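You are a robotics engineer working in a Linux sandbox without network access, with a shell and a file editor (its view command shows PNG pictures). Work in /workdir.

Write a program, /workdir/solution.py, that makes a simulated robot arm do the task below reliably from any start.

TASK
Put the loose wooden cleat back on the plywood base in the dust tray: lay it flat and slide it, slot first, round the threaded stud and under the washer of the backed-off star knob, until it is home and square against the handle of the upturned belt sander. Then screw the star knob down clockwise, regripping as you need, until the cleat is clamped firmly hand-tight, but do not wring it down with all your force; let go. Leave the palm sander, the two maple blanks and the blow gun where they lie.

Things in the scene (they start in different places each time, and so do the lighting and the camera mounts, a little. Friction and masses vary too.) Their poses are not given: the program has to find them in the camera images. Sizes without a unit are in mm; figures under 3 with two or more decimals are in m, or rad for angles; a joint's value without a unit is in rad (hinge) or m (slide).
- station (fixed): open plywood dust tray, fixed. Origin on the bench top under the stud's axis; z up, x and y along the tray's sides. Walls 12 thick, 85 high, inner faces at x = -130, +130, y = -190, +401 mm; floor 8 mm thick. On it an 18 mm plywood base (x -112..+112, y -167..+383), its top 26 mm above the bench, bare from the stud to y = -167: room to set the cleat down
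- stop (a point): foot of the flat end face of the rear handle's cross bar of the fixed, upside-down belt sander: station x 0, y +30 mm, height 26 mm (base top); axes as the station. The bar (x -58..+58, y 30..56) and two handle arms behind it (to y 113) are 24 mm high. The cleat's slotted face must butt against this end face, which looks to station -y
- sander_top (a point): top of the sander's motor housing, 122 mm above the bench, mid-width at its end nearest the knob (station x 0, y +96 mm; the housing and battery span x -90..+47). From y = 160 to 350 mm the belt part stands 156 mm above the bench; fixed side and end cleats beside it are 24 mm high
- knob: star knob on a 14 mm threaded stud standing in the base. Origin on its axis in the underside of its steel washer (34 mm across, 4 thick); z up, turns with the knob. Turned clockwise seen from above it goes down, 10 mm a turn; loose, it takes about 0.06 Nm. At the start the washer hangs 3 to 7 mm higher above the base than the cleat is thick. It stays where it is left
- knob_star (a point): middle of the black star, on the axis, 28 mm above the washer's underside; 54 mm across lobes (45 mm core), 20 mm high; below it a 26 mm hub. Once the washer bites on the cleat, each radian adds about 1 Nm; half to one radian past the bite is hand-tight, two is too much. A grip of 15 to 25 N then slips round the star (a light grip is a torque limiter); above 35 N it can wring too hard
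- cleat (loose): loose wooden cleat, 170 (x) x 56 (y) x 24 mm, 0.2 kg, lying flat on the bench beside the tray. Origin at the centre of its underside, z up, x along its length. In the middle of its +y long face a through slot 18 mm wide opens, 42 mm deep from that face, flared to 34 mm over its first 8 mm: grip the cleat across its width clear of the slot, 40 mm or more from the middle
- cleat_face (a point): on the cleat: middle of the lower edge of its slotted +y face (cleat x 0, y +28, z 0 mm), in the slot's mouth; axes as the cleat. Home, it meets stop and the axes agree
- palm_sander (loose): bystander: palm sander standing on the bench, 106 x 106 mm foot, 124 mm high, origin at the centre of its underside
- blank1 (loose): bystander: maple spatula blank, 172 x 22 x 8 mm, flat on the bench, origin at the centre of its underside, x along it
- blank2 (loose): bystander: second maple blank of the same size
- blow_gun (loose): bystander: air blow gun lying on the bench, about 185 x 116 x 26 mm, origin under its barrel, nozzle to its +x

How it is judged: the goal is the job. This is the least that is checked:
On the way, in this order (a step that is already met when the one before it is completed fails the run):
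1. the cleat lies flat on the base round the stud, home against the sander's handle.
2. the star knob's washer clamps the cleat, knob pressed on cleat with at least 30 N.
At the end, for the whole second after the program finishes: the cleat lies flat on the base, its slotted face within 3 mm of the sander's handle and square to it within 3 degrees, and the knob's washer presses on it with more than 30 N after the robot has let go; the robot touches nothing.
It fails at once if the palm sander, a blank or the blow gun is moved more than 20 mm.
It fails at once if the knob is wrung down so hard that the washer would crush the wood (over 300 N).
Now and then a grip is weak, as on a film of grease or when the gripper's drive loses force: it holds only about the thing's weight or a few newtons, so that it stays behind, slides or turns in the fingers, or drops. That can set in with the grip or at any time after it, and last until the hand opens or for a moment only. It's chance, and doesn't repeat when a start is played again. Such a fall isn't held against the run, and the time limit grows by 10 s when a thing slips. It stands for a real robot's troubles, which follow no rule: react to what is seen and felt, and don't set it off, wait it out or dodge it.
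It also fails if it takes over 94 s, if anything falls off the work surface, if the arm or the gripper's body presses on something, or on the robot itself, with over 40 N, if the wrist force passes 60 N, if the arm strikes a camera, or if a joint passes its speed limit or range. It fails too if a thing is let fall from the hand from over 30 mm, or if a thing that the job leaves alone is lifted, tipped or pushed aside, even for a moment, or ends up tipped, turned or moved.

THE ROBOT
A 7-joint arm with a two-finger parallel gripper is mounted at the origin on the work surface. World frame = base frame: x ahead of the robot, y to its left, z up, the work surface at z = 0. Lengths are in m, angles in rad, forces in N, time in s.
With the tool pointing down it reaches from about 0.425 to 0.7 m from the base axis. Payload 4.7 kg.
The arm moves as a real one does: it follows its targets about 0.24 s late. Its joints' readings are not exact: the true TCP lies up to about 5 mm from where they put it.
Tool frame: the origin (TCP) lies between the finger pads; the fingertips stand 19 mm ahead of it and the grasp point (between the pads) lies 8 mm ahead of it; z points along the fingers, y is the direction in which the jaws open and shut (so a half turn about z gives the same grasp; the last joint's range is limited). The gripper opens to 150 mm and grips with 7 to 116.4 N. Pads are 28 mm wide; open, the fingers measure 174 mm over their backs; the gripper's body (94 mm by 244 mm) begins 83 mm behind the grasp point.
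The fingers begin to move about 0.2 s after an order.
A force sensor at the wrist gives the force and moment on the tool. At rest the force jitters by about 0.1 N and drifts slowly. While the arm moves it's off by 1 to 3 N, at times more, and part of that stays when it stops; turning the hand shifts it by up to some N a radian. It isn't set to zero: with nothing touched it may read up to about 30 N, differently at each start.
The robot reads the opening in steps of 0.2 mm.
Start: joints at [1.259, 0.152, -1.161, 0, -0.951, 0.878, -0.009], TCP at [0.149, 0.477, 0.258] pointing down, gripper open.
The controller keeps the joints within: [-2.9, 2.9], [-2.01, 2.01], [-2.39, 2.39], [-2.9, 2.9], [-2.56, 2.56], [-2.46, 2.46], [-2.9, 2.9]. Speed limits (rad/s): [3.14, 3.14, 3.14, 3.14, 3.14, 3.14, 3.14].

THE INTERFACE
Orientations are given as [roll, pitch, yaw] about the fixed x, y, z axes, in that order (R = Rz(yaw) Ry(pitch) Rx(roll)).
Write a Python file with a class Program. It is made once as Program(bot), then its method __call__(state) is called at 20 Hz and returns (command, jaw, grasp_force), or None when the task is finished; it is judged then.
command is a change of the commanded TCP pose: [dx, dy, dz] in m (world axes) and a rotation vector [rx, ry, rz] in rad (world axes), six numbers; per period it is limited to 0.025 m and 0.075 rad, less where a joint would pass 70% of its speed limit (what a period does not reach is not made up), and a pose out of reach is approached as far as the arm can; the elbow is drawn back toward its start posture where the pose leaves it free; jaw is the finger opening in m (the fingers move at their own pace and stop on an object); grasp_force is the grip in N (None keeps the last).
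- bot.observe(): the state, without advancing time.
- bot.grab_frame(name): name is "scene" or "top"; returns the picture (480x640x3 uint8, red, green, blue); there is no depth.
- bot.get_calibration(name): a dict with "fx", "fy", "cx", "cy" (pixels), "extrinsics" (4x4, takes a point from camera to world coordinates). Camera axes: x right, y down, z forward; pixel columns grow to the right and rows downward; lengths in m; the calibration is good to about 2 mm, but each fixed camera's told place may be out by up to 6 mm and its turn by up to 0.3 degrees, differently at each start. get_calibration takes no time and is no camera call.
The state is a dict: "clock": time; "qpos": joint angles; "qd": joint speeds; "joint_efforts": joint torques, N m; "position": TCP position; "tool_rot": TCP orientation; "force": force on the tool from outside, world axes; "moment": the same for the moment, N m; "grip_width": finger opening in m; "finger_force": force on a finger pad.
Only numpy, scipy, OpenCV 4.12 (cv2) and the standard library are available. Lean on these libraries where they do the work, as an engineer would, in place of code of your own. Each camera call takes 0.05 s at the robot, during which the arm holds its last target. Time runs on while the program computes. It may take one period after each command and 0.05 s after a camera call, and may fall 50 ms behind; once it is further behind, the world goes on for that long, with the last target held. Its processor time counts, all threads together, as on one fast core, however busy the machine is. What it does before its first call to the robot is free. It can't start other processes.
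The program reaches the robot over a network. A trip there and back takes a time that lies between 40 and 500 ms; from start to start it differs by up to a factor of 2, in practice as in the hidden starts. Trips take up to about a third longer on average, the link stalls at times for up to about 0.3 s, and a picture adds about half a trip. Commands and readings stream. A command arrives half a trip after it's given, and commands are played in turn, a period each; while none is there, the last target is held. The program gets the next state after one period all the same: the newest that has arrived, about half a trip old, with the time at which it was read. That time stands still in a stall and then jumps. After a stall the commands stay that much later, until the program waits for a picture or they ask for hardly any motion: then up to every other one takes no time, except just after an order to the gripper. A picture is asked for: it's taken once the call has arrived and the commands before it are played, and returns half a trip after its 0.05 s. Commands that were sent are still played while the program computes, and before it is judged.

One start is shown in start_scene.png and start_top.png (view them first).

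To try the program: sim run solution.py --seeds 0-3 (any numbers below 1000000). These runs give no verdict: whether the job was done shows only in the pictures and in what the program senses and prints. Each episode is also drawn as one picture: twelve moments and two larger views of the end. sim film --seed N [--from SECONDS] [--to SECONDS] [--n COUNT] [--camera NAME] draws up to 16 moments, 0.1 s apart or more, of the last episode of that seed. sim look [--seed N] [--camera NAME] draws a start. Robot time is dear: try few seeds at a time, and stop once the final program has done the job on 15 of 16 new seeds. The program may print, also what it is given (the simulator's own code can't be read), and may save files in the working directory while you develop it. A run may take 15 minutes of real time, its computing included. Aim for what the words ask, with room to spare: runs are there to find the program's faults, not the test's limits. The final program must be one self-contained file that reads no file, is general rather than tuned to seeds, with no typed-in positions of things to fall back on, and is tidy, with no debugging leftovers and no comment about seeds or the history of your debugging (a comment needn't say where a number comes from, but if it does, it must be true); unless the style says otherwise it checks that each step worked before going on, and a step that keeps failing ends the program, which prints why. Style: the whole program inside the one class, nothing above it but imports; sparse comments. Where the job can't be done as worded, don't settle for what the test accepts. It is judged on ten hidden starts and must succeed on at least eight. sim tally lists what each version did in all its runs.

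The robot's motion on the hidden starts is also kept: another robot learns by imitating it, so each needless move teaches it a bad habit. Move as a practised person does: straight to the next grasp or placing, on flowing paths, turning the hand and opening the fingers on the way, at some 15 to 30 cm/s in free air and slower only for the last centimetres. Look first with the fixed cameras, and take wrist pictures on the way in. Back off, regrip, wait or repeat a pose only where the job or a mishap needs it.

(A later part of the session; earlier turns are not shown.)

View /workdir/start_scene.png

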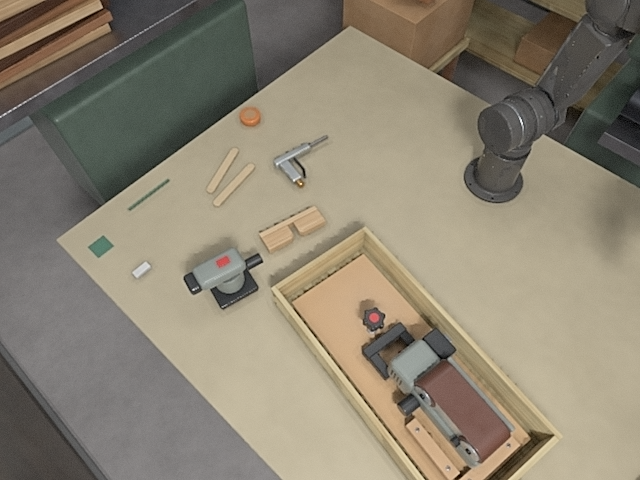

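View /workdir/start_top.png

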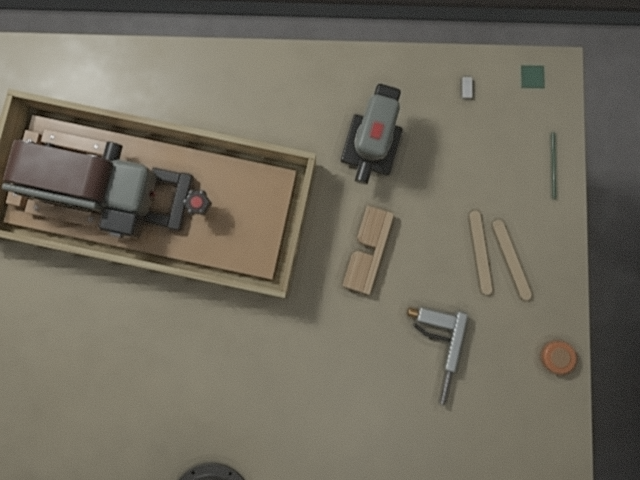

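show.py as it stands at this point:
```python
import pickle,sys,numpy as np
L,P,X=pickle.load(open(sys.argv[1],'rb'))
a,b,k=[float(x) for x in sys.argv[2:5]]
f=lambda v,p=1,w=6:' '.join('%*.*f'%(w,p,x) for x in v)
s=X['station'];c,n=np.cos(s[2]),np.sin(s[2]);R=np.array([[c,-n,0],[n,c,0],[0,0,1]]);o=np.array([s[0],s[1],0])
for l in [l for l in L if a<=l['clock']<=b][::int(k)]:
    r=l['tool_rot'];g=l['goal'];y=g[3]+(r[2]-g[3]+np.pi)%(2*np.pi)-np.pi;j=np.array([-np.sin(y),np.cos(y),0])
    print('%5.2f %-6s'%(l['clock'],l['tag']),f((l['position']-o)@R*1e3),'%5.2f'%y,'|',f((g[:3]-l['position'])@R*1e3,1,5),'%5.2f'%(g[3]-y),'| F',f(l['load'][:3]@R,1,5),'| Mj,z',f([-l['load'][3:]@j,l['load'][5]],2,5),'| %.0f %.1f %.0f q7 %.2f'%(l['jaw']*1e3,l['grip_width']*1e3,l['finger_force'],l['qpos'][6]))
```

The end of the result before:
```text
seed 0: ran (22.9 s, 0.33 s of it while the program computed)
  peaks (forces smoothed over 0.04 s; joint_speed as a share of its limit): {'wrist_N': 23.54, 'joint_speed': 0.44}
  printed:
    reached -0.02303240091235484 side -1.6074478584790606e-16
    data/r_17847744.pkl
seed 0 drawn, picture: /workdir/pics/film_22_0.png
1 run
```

```bash
cd /workdir; python3 show.py data/r_17847744.pkl 4.5 100 2
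```

View /workdir/pics/film_22_0.png

```text
 4.53 pick    -50.8 -344.4  175.9 -2.89 | -10.4 -30.6 -89.2 -0.03 | F   0.0   0.0   0.0 | Mj,z  0.00  0.00 | 82 82.0 0 q7 -0.81
 4.64 pick    -57.2 -369.2  154.3 -2.91 |  -4.0  -5.8 -90.8 -0.00 | F   0.0   0.0   0.0 | Mj,z  0.00  0.00 | 82 82.0 0 q7 -0.82
 4.73 pick    -58.3 -375.7  132.5 -2.92 |  -2.9   0.7 -86.7  0.01 | F   0.0   0.0   0.0 | Mj,z  0.00  0.00 | 82 82.0 0 q7 -0.82
 4.83 pick    -58.9 -378.6  107.2 -2.93 |  -2.3   3.6 -73.7  0.01 | F   0.0   0.0   0.0 | Mj,z  0.00  0.00 | 82 82.0 0 q7 -0.83
 4.94 pick    -59.5 -380.9   82.1 -2.93 |  -1.7   5.8 -55.1  0.01 | F   0.0   0.0   0.0 | Mj,z  0.00  0.00 | 82 82.0 0 q7 -0.83
 5.04 pick    -59.8 -381.2   62.4 -2.93 |  -1.4   6.1 -35.4  0.01 | F   0.0   0.0   0.0 | Mj,z  0.00  0.00 | 82 82.0 0 q7 -0.83
 5.14 pick    -61.2 -380.3   46.2 -2.93 |  -0.0   5.2 -19.2  0.01 | F   0.0   0.0   0.0 | Mj,z  0.00  0.00 | 82 82.0 0 q7 -0.83
 5.23 pick    -61.9 -379.5   36.8 -2.93 |   0.7   4.4  -9.8  0.01 | F   0.0   0.0   0.0 | Mj,z  0.00  0.00 | 82 82.0 0 q7 -0.83
 5.33 pick    -61.4 -378.0   31.7 -2.92 |   0.2   2.9  -4.7  0.00 | F   0.0   0.0   0.0 | Mj,z  0.00  0.00 | 82 82.0 0 q7 -0.83
 5.43 pick    -61.1 -376.7   29.2 -2.92 |  -0.1   1.7  -2.2  0.00 | F   0.0   0.0   0.0 | Mj,z  0.00  0.00 | 40 82.0 0 q7 -0.83
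 5.54 pick    -61.0 -375.8   27.9 -2.92 |  -0.2   0.8  -0.9  0.00 | F   0.0   0.0   0.0 | Mj,z  0.00  0.00 | 40 82.0 0 q7 -0.83
 5.64 pick    -61.0 -375.4   27.3 -2.92 |  -0.2   0.4  -0.3 -0.00 | F  -0.2   0.0  -0.2 | Mj,z -0.00  0.00 | 40 82.0 0 q7 -0.83
 5.73 pick    -61.1 -375.2   26.9 -2.92 |  -0.1   0.2   0.1 -0.00 | F   0.3  -0.0   0.1 | Mj,z  0.01 -0.01 | 40 73.2 0 q7 -0.83
 5.84 pick    -61.1 -375.2   26.8 -2.92 |  -0.1   0.1   0.2  0.00 | F   0.1  -0.4  -0.0 | Mj,z  0.05  0.01 | 40 55.8 40 q7 -0.83
 5.93 carry   -61.1 -375.1   26.8 -2.92 |  -0.2   0.2   1.2  0.00 | F   0.1   0.2   0.6 | Mj,z -0.00 -0.01 | 40 55.8 40 q7 -0.83
 6.03 carry   -61.1 -375.2   26.8 -2.92 |  -0.7   0.4   6.2  0.00 | F   0.2   0.1   1.1 | Mj,z -0.03 -0.02 | 40 55.8 40 q7 -0.83
 6.14 carry   -61.1 -375.1   26.8 -2.92 |  -1.7   0.8  15.1  0.00 | F   0.1   0.1   1.2 | Mj,z -0.02 -0.02 | 40 55.8 40 q7 -0.83
 6.24 carry   -61.1 -375.1   26.8 -2.92 |  -3.4   1.5  28.0  0.00 | F   0.1   0.2   1.2 | Mj,z -0.03 -0.02 | 40 55.8 40 q7 -0.83
 6.33 carry   -61.9 -374.7   27.1 -2.92 |  -5.2   2.2  44.5  0.00 | F   0.9  -1.5  -2.0 | Mj,z -0.12 -0.04 | 40 55.8 40 q7 -0.83
 6.44 carry   -67.7 -371.8   32.7 -2.92 |  -3.4   1.0  59.4  0.00 | F  -0.6   0.2  -4.6 | Mj,z  0.15 -0.01 | 40 55.8 40 q7 -0.83
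 6.54 carry   -70.7 -370.5   45.5 -2.92 |  -5.9   3.0  70.1 -0.00 | F  -1.9  -0.6  -3.1 | Mj,z  0.23 -0.01 | 40 55.8 40 q7 -0.84
 6.64 carry   -68.3 -371.6   63.3 -2.91 | -12.6  19.0  71.0 -0.02 | F   1.0  -0.6  -2.2 | Mj,z  0.11 -0.01 | 40 55.8 40 q7 -0.84
 6.74 carry   -68.7 -371.4   83.5 -2.92 | -13.9  41.1  59.8 -0.05 | F   0.9  -0.8  -1.9 | Mj,z  0.12 -0.01 | 40 55.8 40 q7 -0.84
 6.84 carry   -72.9 -366.8  104.7 -2.92 | -10.1  60.3  41.8 -0.08 | F   0.6  -1.9  -0.2 | Mj,z  0.26 -0.01 | 40 55.8 40 q7 -0.82
 6.94 carry   -76.0 -355.2  122.7 -2.94 |  -6.7  72.7  24.3 -0.10 | F  -0.2  -0.9  -0.1 | Mj,z  0.23 -0.01 | 40 55.8 40 q7 -0.79
 7.04 carry   -78.6 -337.3  136.2 -2.96 |  -3.7  78.9  10.8 -0.11 | F   0.1  -1.5  -1.2 | Mj,z  0.19 -0.01 | 40 55.8 40 q7 -0.73
 7.14 carry   -77.9 -316.8  146.6 -2.99 |  -4.0  82.5   0.4 -0.11 | F   0.1   0.2   1.7 | Mj,z  0.11 -0.01 | 40 55.8 40 q7 -0.67
 7.23 carry   -77.9 -296.0  150.0 -3.02 |  -3.6  85.7  -3.0 -0.12 | F  -0.3   1.5  -2.1 | Mj,z  0.15 -0.02 | 40 55.8 40 q7 -0.60
 7.34 carry   -79.9 -270.0  151.5 -3.06 |  -1.2  83.7  -4.5 -0.12 | F   1.8  -0.0  -1.6 | Mj,z  0.19 -0.01 | 40 55.8 40 q7 -0.51
 7.44 carry   -79.9 -246.1  152.2 -3.09 |  -0.7  83.9  -5.2 -0.12 | F  -1.3   1.8  -2.5 | Mj,z  0.15 -0.01 | 40 55.8 40 q7 -0.43
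 7.53 carry   -79.6 -224.2  152.5 -3.12 |  -0.6  86.0  -5.8 -0.12 | F   0.0   1.2  -2.2 | Mj,z  0.15 -0.01 | 40 55.8 40 q7 -0.36
 7.63 carry   -79.2 -200.3  152.7 -3.16 |  -0.6  85.5 -10.7 -0.12 | F  -0.6   0.2  -2.6 | Mj,z  0.15 -0.00 | 40 55.8 40 q7 -0.27
 7.74 carry   -78.7 -174.3  152.7 -3.19 |  -0.7  79.8 -23.8 -0.11 | F  -0.7   1.0  -1.7 | Mj,z  0.14 -0.02 | 40 55.8 40 q7 -0.18
 7.83 carry   -78.5 -154.4  152.3 -3.22 |  -0.6  73.0 -42.9 -0.10 | F   0.6   1.8  -2.7 | Mj,z  0.12  0.00 | 40 55.8 40 q7 -0.11
 7.94 carry   -79.0 -127.1  149.7 -3.26 |  -0.0  51.8 -59.1 -0.07 | F  -1.4   1.1   1.3 | Mj,z  0.22 -0.01 | 40 55.8 40 q7 -0.02
 8.03 carry   -78.5 -106.4  140.7 -3.28 |  -0.5  33.5 -65.6 -0.06 | F   0.4  -0.0  -1.7 | Mj,z  0.11 -0.00 | 40 55.8 40 q7 0.05
 8.12 carry   -79.1  -87.6  127.4 -3.29 |   0.1  15.5 -63.5 -0.05 | F  -1.6   6.6  -0.8 | Mj,z  0.19 -0.00 | 40 55.8 40 q7 0.09
 8.23 carry   -79.1  -77.5  109.6 -3.31 |   0.1   5.5 -52.5 -0.03 | F  -0.5   0.9  -1.1 | Mj,z  0.20  0.01 | 40 55.8 40 q7 0.14
 8.34 carry   -78.1  -72.2   90.9 -3.31 |  -0.9   0.2 -34.9 -0.03 | F   0.5  -0.1  -1.1 | Mj,z  0.07 -0.02 | 40 55.8 40 q7 0.15
 8.43 carry   -79.1  -71.0   76.7 -3.32 |   0.1  -1.0 -20.7 -0.01 | F  -0.8  -0.2  -3.0 | Mj,z  0.18 -0.00 | 40 55.8 40 q7 0.16
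 8.53 carry   -79.4  -70.9   66.3 -3.33 |   0.4  -1.1 -10.3 -0.01 | F  -0.1   1.2  -3.5 | Mj,z  0.15 -0.02 | 40 55.8 40 q7 0.17
 8.62 touch   -79.2  -70.9   61.1 -3.33 |   0.2  -1.1  -6.1 -0.00 | F   0.6  -0.5   0.0 | Mj,z -0.01 -0.00 | 40 55.8 40 q7 0.17
 8.73 touch   -79.0  -70.9   58.2 -3.34 |   0.0  -1.1  -4.2 -0.00 | F   0.8   0.5   1.2 | Mj,z -0.02  0.00 | 40 55.8 40 q7 0.17
 8.83 touch   -78.9  -70.9   56.7 -3.34 |  -0.1  -1.1  -3.7 -0.00 | F   0.3   0.3   0.7 | Mj,z -0.03 -0.00 | 40 55.8 40 q7 0.17
 8.94 touch   -79.0  -70.9   55.4 -3.34 |  -0.0  -1.1  -3.4 -0.00 | F   0.1  -0.1   1.0 | Mj,z -0.01  0.00 | 40 55.8 40 q7 0.17
 9.03 touch   -79.0  -70.9   54.3 -3.34 |   0.0  -1.1  -3.3 -0.00 | F   0.3  -0.2   1.7 | Mj,z -0.03  0.00 | 40 55.8 40 q7 0.17
 9.13 touch   -78.9  -70.9   53.3 -3.34 |  -0.1  -1.1  -3.3 -0.00 | F   0.3  -0.0   2.0 | Mj,z -0.10  0.00 | 40 55.8 40 q7 0.18
 9.24 seat    -78.6  -71.0   52.7 -3.34 |  -0.4  -0.3   0.3 -0.00 | F   0.0   0.0   0.0 | Mj,z  0.00  0.00 | 40 55.8 40 q7 0.17
 9.74 seat    -78.5  -71.1   52.6 -3.34 |  -0.5   3.6   0.6 -0.00 | F  -4.5  -0.6  16.4 | Mj,z  0.91  0.05 | 40 55.8 40 q7 0.17
 9.84 seat    -78.5  -71.1   52.6 -3.34 |  -0.5  10.1   0.6 -0.00 | F  -4.3  -0.6  16.5 | Mj,z  0.92  0.09 | 40 55.8 40 q7 0.17
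 9.94 seat    -78.4  -70.9   52.5 -3.34 |  -0.6  16.9   0.6 -0.00 | F  -3.9  -1.3  15.9 | Mj,z  0.80  0.08 | 40 55.8 40 q7 0.18
10.03 seat    -78.4  -70.7   52.6 -3.34 |  -0.6  23.7   0.6  0.00 | F  -3.2  -1.1  15.1 | Mj,z  0.65  0.09 | 40 55.8 40 q7 0.18
10.13 seat    -78.2  -70.2   52.6 -3.35 |  -0.8  29.2   0.7  0.01 | F  -3.9  -3.6  20.4 | Mj,z  0.84  0.10 | 40 55.8 40 q7 0.19
10.23 seat    -77.0  -67.6   52.7 -3.35 |  -2.0  30.6   0.7  0.01 | F  -2.6  -3.0  17.7 | Mj,z  0.36 -0.03 | 40 55.8 40 q7 0.21
10.33 seat    -75.5  -61.8   52.8 -3.36 |  -3.5  27.4   0.6  0.02 | F   1.1  -3.7  14.1 | Mj,z -0.14 -0.05 | 40 55.8 40 q7 0.23
10.43 seat    -74.8  -55.8   52.8 -3.36 |  -4.2  24.0   0.6  0.02 | F   1.6  -3.2  13.6 | Mj,z -0.31 -0.08 | 40 55.8 40 q7 0.24
10.54 seat    -74.5  -50.8   52.8 -3.36 |  -4.5  21.4   0.6  0.02 | F   2.0  -3.8  13.5 | Mj,z -0.31 -0.07 | 40 55.8 40 q7 0.25
10.63 seat    -74.3  -47.4   52.8 -3.36 |  -4.7  20.6   0.6  0.02 | F   2.1  -4.2  13.3 | Mj,z -0.32 -0.07 | 40 55.8 40 q7 0.26
10.74 seat    -74.1  -44.1   52.8 -3.36 |  -4.9  19.8   0.6  0.02 | F   1.8  -4.1  13.4 | Mj,z -0.32 -0.07 | 40 55.8 40 q7 0.26
10.84 seat    -74.0  -41.4   52.8 -3.36 |  -5.0  19.5   0.6  0.02 | F   1.5  -4.1  12.7 | Mj,z -0.32 -0.07 | 40 55.8 40 q7 0.27
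10.93 seat    -73.9  -39.0   52.8 -3.36 |  -5.1  19.6   0.6  0.02 | F   1.8  -4.2  12.8 | Mj,z -0.32 -0.08 | 40 55.8 40 q7 0.27
11.04 seat    -73.8  -36.2   52.8 -3.36 |  -5.2  19.4   0.6  0.02 | F   1.9  -4.0  13.1 | Mj,z -0.33 -0.08 | 40 55.8 40 q7 0.28
11.14 seat    -73.7  -33.7   52.8 -3.36 |  -5.3  19.1   0.6  0.02 | F   1.0  -4.0  13.1 | Mj,z -0.33 -0.08 | 40 55.8 40 q7 0.28
11.24 seat    -73.6  -31.1   52.8 -3.36 |  -5.4  18.4   0.6  0.02 | F   1.4  -3.6  12.9 | Mj,z -0.35 -0.07 | 40 55.8 40 q7 0.29
11.32 seat    -73.5  -29.1   52.8 -3.36 |  -5.5  17.9   0.6  0.02 | F   1.1  -4.1  13.0 | Mj,z -0.34 -0.07 | 40 55.8 40 q7 0.29
11.44 seat    -73.5  -26.4   52.8 -3.36 |  -5.5  16.7   0.6  0.02 | F   1.7  -4.1  12.3 | Mj,z -0.34 -0.07 | 40 55.8 40 q7 0.30
11.53 seat    -73.5  -24.8   52.8 -3.36 |  -5.5  16.6   0.6  0.02 | F   1.9  -6.5  12.9 | Mj,z -0.41 -0.23 | 40 55.8 40 q7 0.30
11.64 seat    -73.8  -24.2   52.8 -3.37 |  -5.2  17.5   0.6  0.03 | F   2.1  -7.4  14.4 | Mj,z -0.50 -0.39 | 40 55.8 40 q7 0.31
11.72 seat    -74.5  -23.3   52.8 -3.37 |  -4.5  18.1   0.6  0.03 | F   1.4  -8.3  15.1 | Mj,z -0.38 -0.44 | 40 55.8 40 q7 0.31
11.84 home    -75.0  -22.6   52.9 -3.37 |  -4.0   0.1   0.6  0.03 | F   0.4 -10.6  16.4 | Mj,z -0.22 -0.57 | 82 55.8 40 q7 0.31
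12.23 wind    -75.0  -24.2   50.7 -3.35 |  -4.0   1.6   6.5  0.01 | F   1.4  -1.5  -2.6 | Mj,z -0.19  0.01 | 82 79.2 0 q7 0.28
12.33 wind    -75.7  -24.1   51.0 -3.34 |  -3.3   1.6  14.8  0.01 | F   0.2   0.7  -2.7 | Mj,z -0.06 -0.01 | 82 81.7 0 q7 0.28
12.43 wind    -75.8  -23.3   52.4 -3.34 |  -3.2   0.7  26.3  0.03 | F   0.5   0.4  -2.7 | Mj,z -0.14 -0.00 | 82 82.0 0 q7 0.27
12.53 wind    -78.1  -23.6   54.3 -3.34 |  -0.9   1.1  40.0  0.08 | F   0.7   1.2  -3.1 | Mj,z -0.16 -0.01 | 82 82.0 0 q7 0.27
12.62 wind    -83.3  -24.8   58.9 -3.33 |   4.4   2.4  51.1  0.16 | F  -0.3   0.1  -4.6 | Mj,z -0.09 -0.02 | 82 82.0 0 q7 0.26
12.73 wind    -83.4  -24.8   72.0 -3.31 |   8.3   3.4  48.0  0.27 | F   0.3  -0.8  -3.0 | Mj,z -0.13 -0.04 | 82 82.0 0 q7 0.24
12.82 wind    -79.5  -23.7   85.2 -3.27 |  10.5   4.0  39.9  0.36 | F   0.4  -0.1  -3.0 | Mj,z -0.14 -0.02 | 82 82.0 0 q7 0.20
12.93 wind    -77.2  -23.1   99.0 -3.20 |  15.0   5.3  29.2  0.43 | F   0.6  -1.1  -2.7 | Mj,z -0.04 -0.03 | 82 82.0 0 q7 0.13
13.03 wind    -74.8  -22.4  110.1 -3.10 |  20.0   6.8  19.8  0.46 | F   1.3  -1.6  -3.4 | Mj,z -0.05 -0.01 | 82 82.0 0 q7 0.03
13.13 wind    -70.5  -21.2  121.4 -2.97 |  23.3   7.7   9.3  0.47 | F   0.3  -0.8  -0.6 | Mj,z  0.00 -0.01 | 82 82.0 0 q7 -0.09
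13.22 wind    -66.0  -19.9  126.1 -2.86 |  26.7   8.7   4.9  0.49 | F   0.1  -0.8  -2.6 | Mj,z  0.00 -0.01 | 82 82.0 0 q7 -0.21
13.33 wind    -60.4  -18.4  129.4 -2.71 |  28.8   9.4   1.6  0.48 | F   0.9  -0.8  -2.7 | Mj,z  0.03 -0.01 | 82 82.0 0 q7 -0.35
13.43 wind    -53.9  -16.6  131.0 -2.58 |  29.5   9.6   0.0  0.48 | F  -0.3  -0.6  -1.7 | Mj,z  0.07 -0.01 | 82 82.0 0 q7 -0.49
13.53 wind    -47.0  -14.4  131.9 -2.45 |  29.1   9.4  -0.9  0.49 | F  -0.3  -0.3  -3.5 | Mj,z  0.07 -0.01 | 82 82.0 0 q7 -0.61
13.62 wind    -39.5  -12.2  132.3 -2.32 |  27.5   8.8  -1.3  0.49 | F  -0.5  -1.3  -3.8 | Mj,z  0.12 -0.00 | 82 82.0 0 q7 -0.75
13.72 wind    -32.3  -10.1  132.5 -2.18 |  25.3   8.1  -1.5  0.49 | F  -0.4  -1.2  -3.0 | Mj,z  0.15 -0.01 | 82 82.0 0 q7 -0.88
13.82 wind    -25.5   -8.2  132.6 -2.04 |  22.4   7.3  -1.6  0.49 | F  -0.1  -2.4  -3.1 | Mj,z  0.17 -0.02 | 82 82.0 0 q7 -1.02
13.93 wind    -18.9   -6.3  132.6 -1.90 |  18.3   6.1  -1.6  0.48 | F   0.4  -2.6  -2.7 | Mj,z  0.21 -0.01 | 82 82.0 0 q7 -1.17
14.03 wind    -13.5   -4.8  132.6 -1.76 |  13.5   4.8  -1.7  0.49 | F   0.6  -1.6  -2.3 | Mj,z  0.25 -0.01 | 82 82.0 0 q7 -1.31
14.12 wind     -9.2   -3.6  132.6 -1.63 |   9.2   3.6  -3.4  0.50 | F   1.6  -1.4  -2.5 | Mj,z  0.25 -0.01 | 82 82.0 0 q7 -1.43
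14.23 wind     -4.8   -2.3  132.5 -1.48 |   4.8   2.3  -7.1  0.49 | F   1.5  -1.7  -3.3 | Mj,z  0.30 -0.01 | 82 82.0 0 q7 -1.58
14.33 wind     -2.2   -1.6  132.2 -1.34 |   2.2   1.6 -12.3  0.48 | F   2.3  -1.6  -1.8 | Mj,z  0.32 -0.01 | 82 82.0 0 q7 -1.72
14.43 wind     -1.9   -1.5  130.8 -1.20 |   1.9   1.5 -18.0  0.48 | F   1.7  -1.3  -4.0 | Mj,z  0.31 -0.01 | 82 82.0 0 q7 -1.86
14.53 wind     -1.3   -1.3  129.5 -1.06 |   1.3   1.3 -24.0  0.46 | F   2.3  -1.2  -2.3 | Mj,z  0.31 -0.01 | 82 82.0 0 q7 -2.00
14.62 wind      1.3   -0.6  128.1 -0.94 |  -1.3   0.6 -28.8  0.42 | F   2.6  -2.2  -2.1 | Mj,z  0.33  0.00 | 82 82.0 0 q7 -2.13
14.72 wind      2.4   -0.3  123.0 -0.81 |  -2.4   0.3 -28.6  0.36 | F   2.8  -2.7  -2.2 | Mj,z  0.32 -0.00 | 82 82.0 0 q7 -2.26
14.82 wind      2.2   -0.3  116.4 -0.69 |  -2.2   0.3 -25.0  0.27 | F   1.5  -1.3  -2.7 | Mj,z  0.28  0.00 | 82 82.0 0 q7 -2.38
14.93 wind      2.3   -0.3  109.7 -0.58 |  -2.3   0.3 -18.7  0.17 | F   2.9  -1.8  -3.3 | Mj,z  0.29 -0.02 | 82 82.0 0 q7 -2.49
15.03 wind      2.3   -0.3  105.0 -0.51 |  -2.3   0.3 -14.0  0.10 | F   2.7  -1.9  -3.7 | Mj,z  0.28 -0.00 | 82 82.0 0 q7 -2.56
15.13 wind      2.2   -0.3  101.1 -0.46 |  -2.2   0.3 -10.1  0.05 | F   1.9  -1.1  -3.2 | Mj,z  0.27 -0.00 | 82 82.0 0 q7 -2.61
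15.22 wind      2.5   -0.3   99.2 -0.43 |  -2.5   0.3  -8.2  0.02 | F   3.2  -0.9  -2.3 | Mj,z  0.26 -0.02 | 82 82.0 0 q7 -2.64
15.32 wind      1.8   -0.4   96.1 -0.42 |  -1.8   0.4  -5.1  0.01 | F   2.5  -1.3  -3.5 | Mj,z  0.26 -0.02 | 82 82.0 0 q7 -2.65
15.43 knob      0.9   -0.1   93.5 -0.41 |  -0.9   0.1  -2.5  0.00 | F   0.2   0.1   0.0 | Mj,z -0.01 -0.01 | 40 82.0 0 q7 -2.65
15.53 knob      0.5    0.0   92.1 -0.41 |  -0.5  -0.0  -1.1  0.00 | F  -0.1  -0.1   0.1 | Mj,z -0.01 -0.00 | 40 82.0 0 q7 -2.66
15.63 knob      0.3    0.1   91.3 -0.41 |  -0.3  -0.1  -0.3  0.00 | F   0.3   0.0   0.2 | Mj,z  0.01  0.00 | 40 82.0 0 q7 -2.66
15.73 knob      0.1    0.2   90.9 -0.41 |  -0.1  -0.2   0.1 -0.00 | F   0.7  -0.3   0.4 | Mj,z  0.05 -0.01 | 40 71.6 0 q7 -2.66
15.82 knob      0.2    1.1   90.8 -0.41 |  -0.2  -1.1   0.2 -0.00 | F  -1.2   2.9  -0.1 | Mj,z -0.28  0.15 | 40 52.9 8 q7 -2.66
15.92 turn      0.2    1.3   90.8 -0.41 |  -0.2  -1.3   0.2 -0.01 | F   1.3  -0.8  -0.2 | Mj,z  0.22  0.01 | 40 52.7 22 q7 -2.66
16.03 turn      0.2    1.4   90.8 -0.41 |  -0.2  -1.4   0.2 -0.03 | F   1.3  -0.9   0.5 | Mj,z  0.31 -0.01 | 40 52.7 22 q7 -2.66
16.13 turn      0.2    1.3   90.8 -0.41 |  -0.2  -1.3   0.1 -0.08 | F   0.9   0.1   0.6 | Mj,z  0.18  0.00 | 40 52.7 22 q7 -2.66
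16.23 turn      0.2    1.3   90.8 -0.41 |  -0.2  -1.3   0.0 -0.13 | F   0.9   0.4   0.1 | Mj,z  0.16  0.06 | 40 52.7 22 q7 -2.65
16.32 turn      0.2    1.3   90.7 -0.43 |  -0.2  -1.3  -0.1 -0.20 | F   1.3   0.7   0.0 | Mj,z  0.17  0.06 | 40 52.7 22 q7 -2.63
16.40 turn      0.2    1.4   90.7 -0.46 |  -0.2  -1.4  -0.2 -0.28 | F   0.6   0.1  -0.3 | Mj,z  0.20  0.07 | 40 52.7 22 q7 -2.60
16.52 turn      0.3    1.6   90.6 -0.52 |  -0.3  -1.6  -0.3 -0.33 | F   0.5   1.1   1.2 | Mj,z  0.09  0.06 | 40 52.7 22 q7 -2.54
16.63 turn      0.3    1.7   90.5 -0.58 |  -0.3  -1.7  -0.4 -0.40 | F   1.3   0.9   0.6 | Mj,z  0.15  0.06 | 40 52.7 22 q7 -2.48
16.73 turn      0.4    1.8   90.4 -0.65 |  -0.4  -1.8  -0.5 -0.45 | F   0.6   1.3   0.9 | Mj,z  0.09  0.08 | 40 52.7 22 q7 -2.41
16.83 turn      0.5    2.0   90.3 -0.74 |  -0.5  -2.0  -0.5 -0.48 | F   1.1   0.9   0.3 | Mj,z  0.09  0.06 | 40 52.7 22 q7 -2.32
16.93 turn      0.6    2.2   90.1 -0.85 |  -0.6  -2.2  -0.5 -0.49 | F   2.5   0.1   0.5 | Mj,z  0.16  0.07 | 40 52.7 22 q7 -2.22
17.03 turn      0.7    2.4   89.9 -0.96 |  -0.7  -2.4  -0.5 -0.50 | F   1.6   0.4   1.4 | Mj,z  0.17  0.07 | 40 52.7 22 q7 -2.10
17.13 turn      0.9    2.6   89.7 -1.08 |  -0.9  -2.6  -0.6 -0.50 | F   2.4   1.4   0.6 | Mj,z  0.16  0.06 | 40 52.7 22 q7 -1.99
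17.23 turn      1.1    2.7   89.5 -1.18 |  -1.1  -2.7  -0.6 -0.51 | F   3.2   0.8  -0.5 | Mj,z  0.14  0.07 | 40 52.7 22 q7 -1.88
17.33 turn      1.3    2.9   89.3 -1.31 |  -0.5  -2.6  -0.6 -0.50 | F   3.4   1.2  -1.0 | Mj,z  0.05  0.07 | 40 52.7 22 q7 -1.75
17.43 turn      1.5    3.0   89.2 -1.42 |  -0.7  -2.7  -0.6 -0.51 | F   3.0   1.5  -2.4 | Mj,z -0.04  0.07 | 40 52.7 22 q7 -1.64
17.52 turn      1.8    3.1   89.0 -1.54 |   0.3  -2.1  -0.6 -0.51 | F   4.0   2.8  -3.5 | Mj,z -0.16  0.07 | 40 52.7 22 q7 -1.52
17.63 turn      2.0    3.1   88.7 -1.67 |   0.7  -1.7  -0.6 -0.50 | F   3.7   2.4  -0.6 | Mj,z -0.24  0.08 | 40 52.7 22 q7 -1.39
17.73 turn      2.3    3.1   88.5 -1.78 |   0.4  -1.7  -0.5 -0.51 | F   2.6   0.6   2.2 | Mj,z -0.26  0.08 | 40 52.7 22 q7 -1.28
17.82 turn      2.6    3.2   88.3 -1.90 |   0.1  -1.7  -0.5 -0.51 | F   3.4   0.2   8.1 | Mj,z -0.17  0.07 | 40 52.7 22 q7 -1.16
17.93 turn      2.9    3.1   88.0 -2.03 |  -0.2  -1.7  -0.4 -0.50 | F   1.2   0.6  14.4 | Mj,z -0.13  0.06 | 40 52.7 22 q7 -1.03
18.03 turn      3.1    3.0   87.8 -2.15 |  -0.5  -1.6  -0.3 -0.50 | F   0.7  -0.2  16.1 | Mj,z -0.17  0.06 | 40 52.7 22 q7 -0.91
18.13 turn      3.4    2.9   87.6 -2.27 |  -0.7  -1.5  -0.3 -0.50 | F   0.4  -0.4  15.5 | Mj,z -0.22  0.07 | 40 52.7 22 q7 -0.79
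18.23 turn      3.6    2.8   87.4 -2.38 |  -0.9  -1.4  -0.4 -0.51 | F   1.4  -1.1  14.9 | Mj,z -0.32  0.06 | 40 52.7 22 q7 -0.68
18.33 turn      3.8    2.6   87.2 -2.51 |  -1.1  -1.2  -0.4 -0.50 | F   2.5   0.3  15.7 | Mj,z -0.47  0.06 | 40 52.7 22 q7 -0.55
18.38 turn      3.9    2.5   87.1 -2.57 |  -1.2  -1.1  -0.5 -0.57 | F   3.0   1.0  15.5 | Mj,z -0.52  0.09 | 40 52.7 22 q7 -0.50
18.52 turn      4.2    2.2   86.9 -2.75 |  -1.5  -0.8  -0.4 -0.51 | F   2.3   0.2  13.1 | Mj,z -0.62  0.07 | 40 52.7 22 q7 -0.32
18.63 turn      4.3    2.0   86.7 -2.88 |  -1.6  -0.5  -0.4 -0.50 | F   2.0   1.4  12.1 | Mj,z -0.68  0.07 | 40 52.7 22 q7 -0.19
18.73 turn      4.4    1.7   86.5 -2.99 |  -1.7  -0.3  -0.4 -0.51 | F   2.7   0.8  11.9 | Mj,z -0.74  0.07 | 40 52.7 22 q7 -0.08
18.83 turn      4.5    1.5   86.3 -3.12 |  -1.8  -0.1  -0.4 -0.50 | F   2.6   0.6  11.2 | Mj,z -0.78  0.07 | 40 52.7 22 q7 0.05
18.93 turn      4.6    1.3   86.1 -3.24 |  -1.1   0.1  -0.4 -0.50 | F   3.5  -0.1   9.8 | Mj,z -0.85  0.07 | 40 52.7 22 q7 0.17
19.02 turn      4.6    1.0   85.9 -3.35 |  -1.2   0.4  -0.4 -0.51 | F   2.9  -1.5   9.8 | Mj,z -0.91  0.07 | 40 52.7 22 q7 0.28
19.13 turn      4.6    0.7   85.8 -3.48 |  -1.2   0.7  -0.5 -0.50 | F   2.6  -2.1  10.0 | Mj,z -0.91  0.09 | 40 52.7 22 q7 0.41
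19.22 turn      4.6    0.5   85.7 -3.58 |  -1.2   0.9  -0.6 -0.52 | F   1.7  -0.9  13.3 | Mj,z -0.75  0.18 | 40 52.7 22 q7 0.51
19.33 turn      4.6    0.3   85.6 -3.71 |  -1.2   1.1  -0.7 -0.50 | F   1.9  -1.5  13.7 | Mj,z -0.63  0.28 | 40 52.7 22 q7 0.65
19.43 turn      4.5    0.0   85.5 -3.83 |  -1.1   1.4  -0.7 -0.49 | F   1.8  -0.3  15.9 | Mj,z -0.58  0.40 | 40 52.7 22 q7 0.77
19.53 turn      4.4   -0.2   85.4 -3.95 |  -1.0   1.6  -0.7 -0.38 | F   1.9  -0.7  16.6 | Mj,z -0.55  0.50 | 40 52.7 22 q7 0.89
19.63 turn      4.3   -0.4   85.4 -4.07 |  -0.8   1.7  -0.6 -0.28 | F   1.7   0.6  17.3 | Mj,z -0.48  0.60 | 40 52.7 22 q7 1.01
19.73 turn      4.2   -0.5   85.3 -4.17 |  -0.7   1.9  -0.6 -0.20 | F   1.3  -0.2  17.9 | Mj,z -0.39  0.67 | 40 52.7 22 q7 1.10
19.83 turn      4.1   -0.6   85.2 -4.25 |  -0.6   2.0  -0.5 -0.13 | F   1.2  -0.8  17.7 | Mj,z -0.32  0.73 | 40 52.7 22 q7 1.18
19.93 open      4.0   -0.6   85.2 -4.29 |  -0.6   2.0  -0.5 -0.04 | F   1.6  -0.6  18.6 | Mj,z -0.32  0.79 | 82 52.7 22 q7 1.23
20.02 open      3.9   -0.7   85.2 -4.33 |  -0.5   2.1  -0.5 -0.01 | F   1.8  -0.5  18.3 | Mj,z -0.32  0.77 | 82 52.7 22 q7 1.26
20.12 open      3.9   -0.7   85.2 -4.34 |  -0.5   2.1  -0.5  0.01 | F   1.9  -0.3  18.5 | Mj,z -0.30  0.76 | 82 52.7 22 q7 1.28
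20.23 open      3.8   -0.4   84.9 -4.35 |  -0.4   1.8  -0.2  0.01 | F   0.7  -0.6   4.7 | Mj,z -0.15 -0.01 | 82 53.6 0 q7 1.28
20.33 open     -1.3    1.4   81.2 -4.35 |   4.7   0.0   4.7  0.02 | F  -1.3   2.2  -1.5 | Mj,z  0.24  0.00 | 82 69.6 0 q7 1.29
20.43 open     -0.5    2.9   81.5 -4.34 |   4.0  -1.5  10.7  0.01 | F  -0.1  -0.5  -0.5 | Mj,z -0.12  0.01 | 82 80.4 0 q7 1.28
20.53 open      1.2    4.0   82.0 -4.33 |   2.2  -2.6  21.5  0.00 | F  -0.3   1.0   1.7 | Mj,z  0.07  0.00 | 82 81.8 0 q7 1.27
20.62 open      1.5    4.1   81.3 -4.33 |   2.0  -2.7  38.4 -0.00 | F  -0.5   0.3  -1.4 | Mj,z  0.04 -0.00 | 82 82.0 0 q7 1.27
20.73 open      2.2    4.3   84.7 -4.33 |   1.3  -2.9  52.3 -0.00 | F  -0.7   0.8  -0.5 | Mj,z  0.04 -0.00 | 82 82.0 0 q7 1.27
20.82 open      3.0    4.0   89.0 -4.33 |   0.4  -2.6  59.9 -0.00 | F  -0.7   0.4  -1.4 | Mj,z  0.02  0.01 | 82 82.0 0 q7 1.27
20.93 open      3.1    3.3  100.3 -4.33 |   0.3  -1.9  54.4 -0.00 | F  -1.2  -0.5  -1.7 | Mj,z  0.02 -0.00 | 82 82.0 0 q7 1.27
21.03 open      4.2    2.9  117.6 -4.33 |  -0.8  -1.5  37.1 -0.00 | F  -1.1   0.9   0.3 | Mj,z  0.05 -0.00 | 82 82.0 0 q7 1.27
21.13 open      4.8    2.3  132.6 -4.33 |  -1.3  -0.9  22.1 -0.00 | F  -0.2   1.6   1.4 | Mj,z  0.01 -0.00 | 82 82.0 0 q7 1.27
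21.23 open      4.7    2.1  142.8 -4.33 |  -1.3  -0.7  11.9 -0.00 | F   1.0   0.4   1.5 | Mj,z  0.04  0.00 | 82 82.0 0 q7 1.27
```

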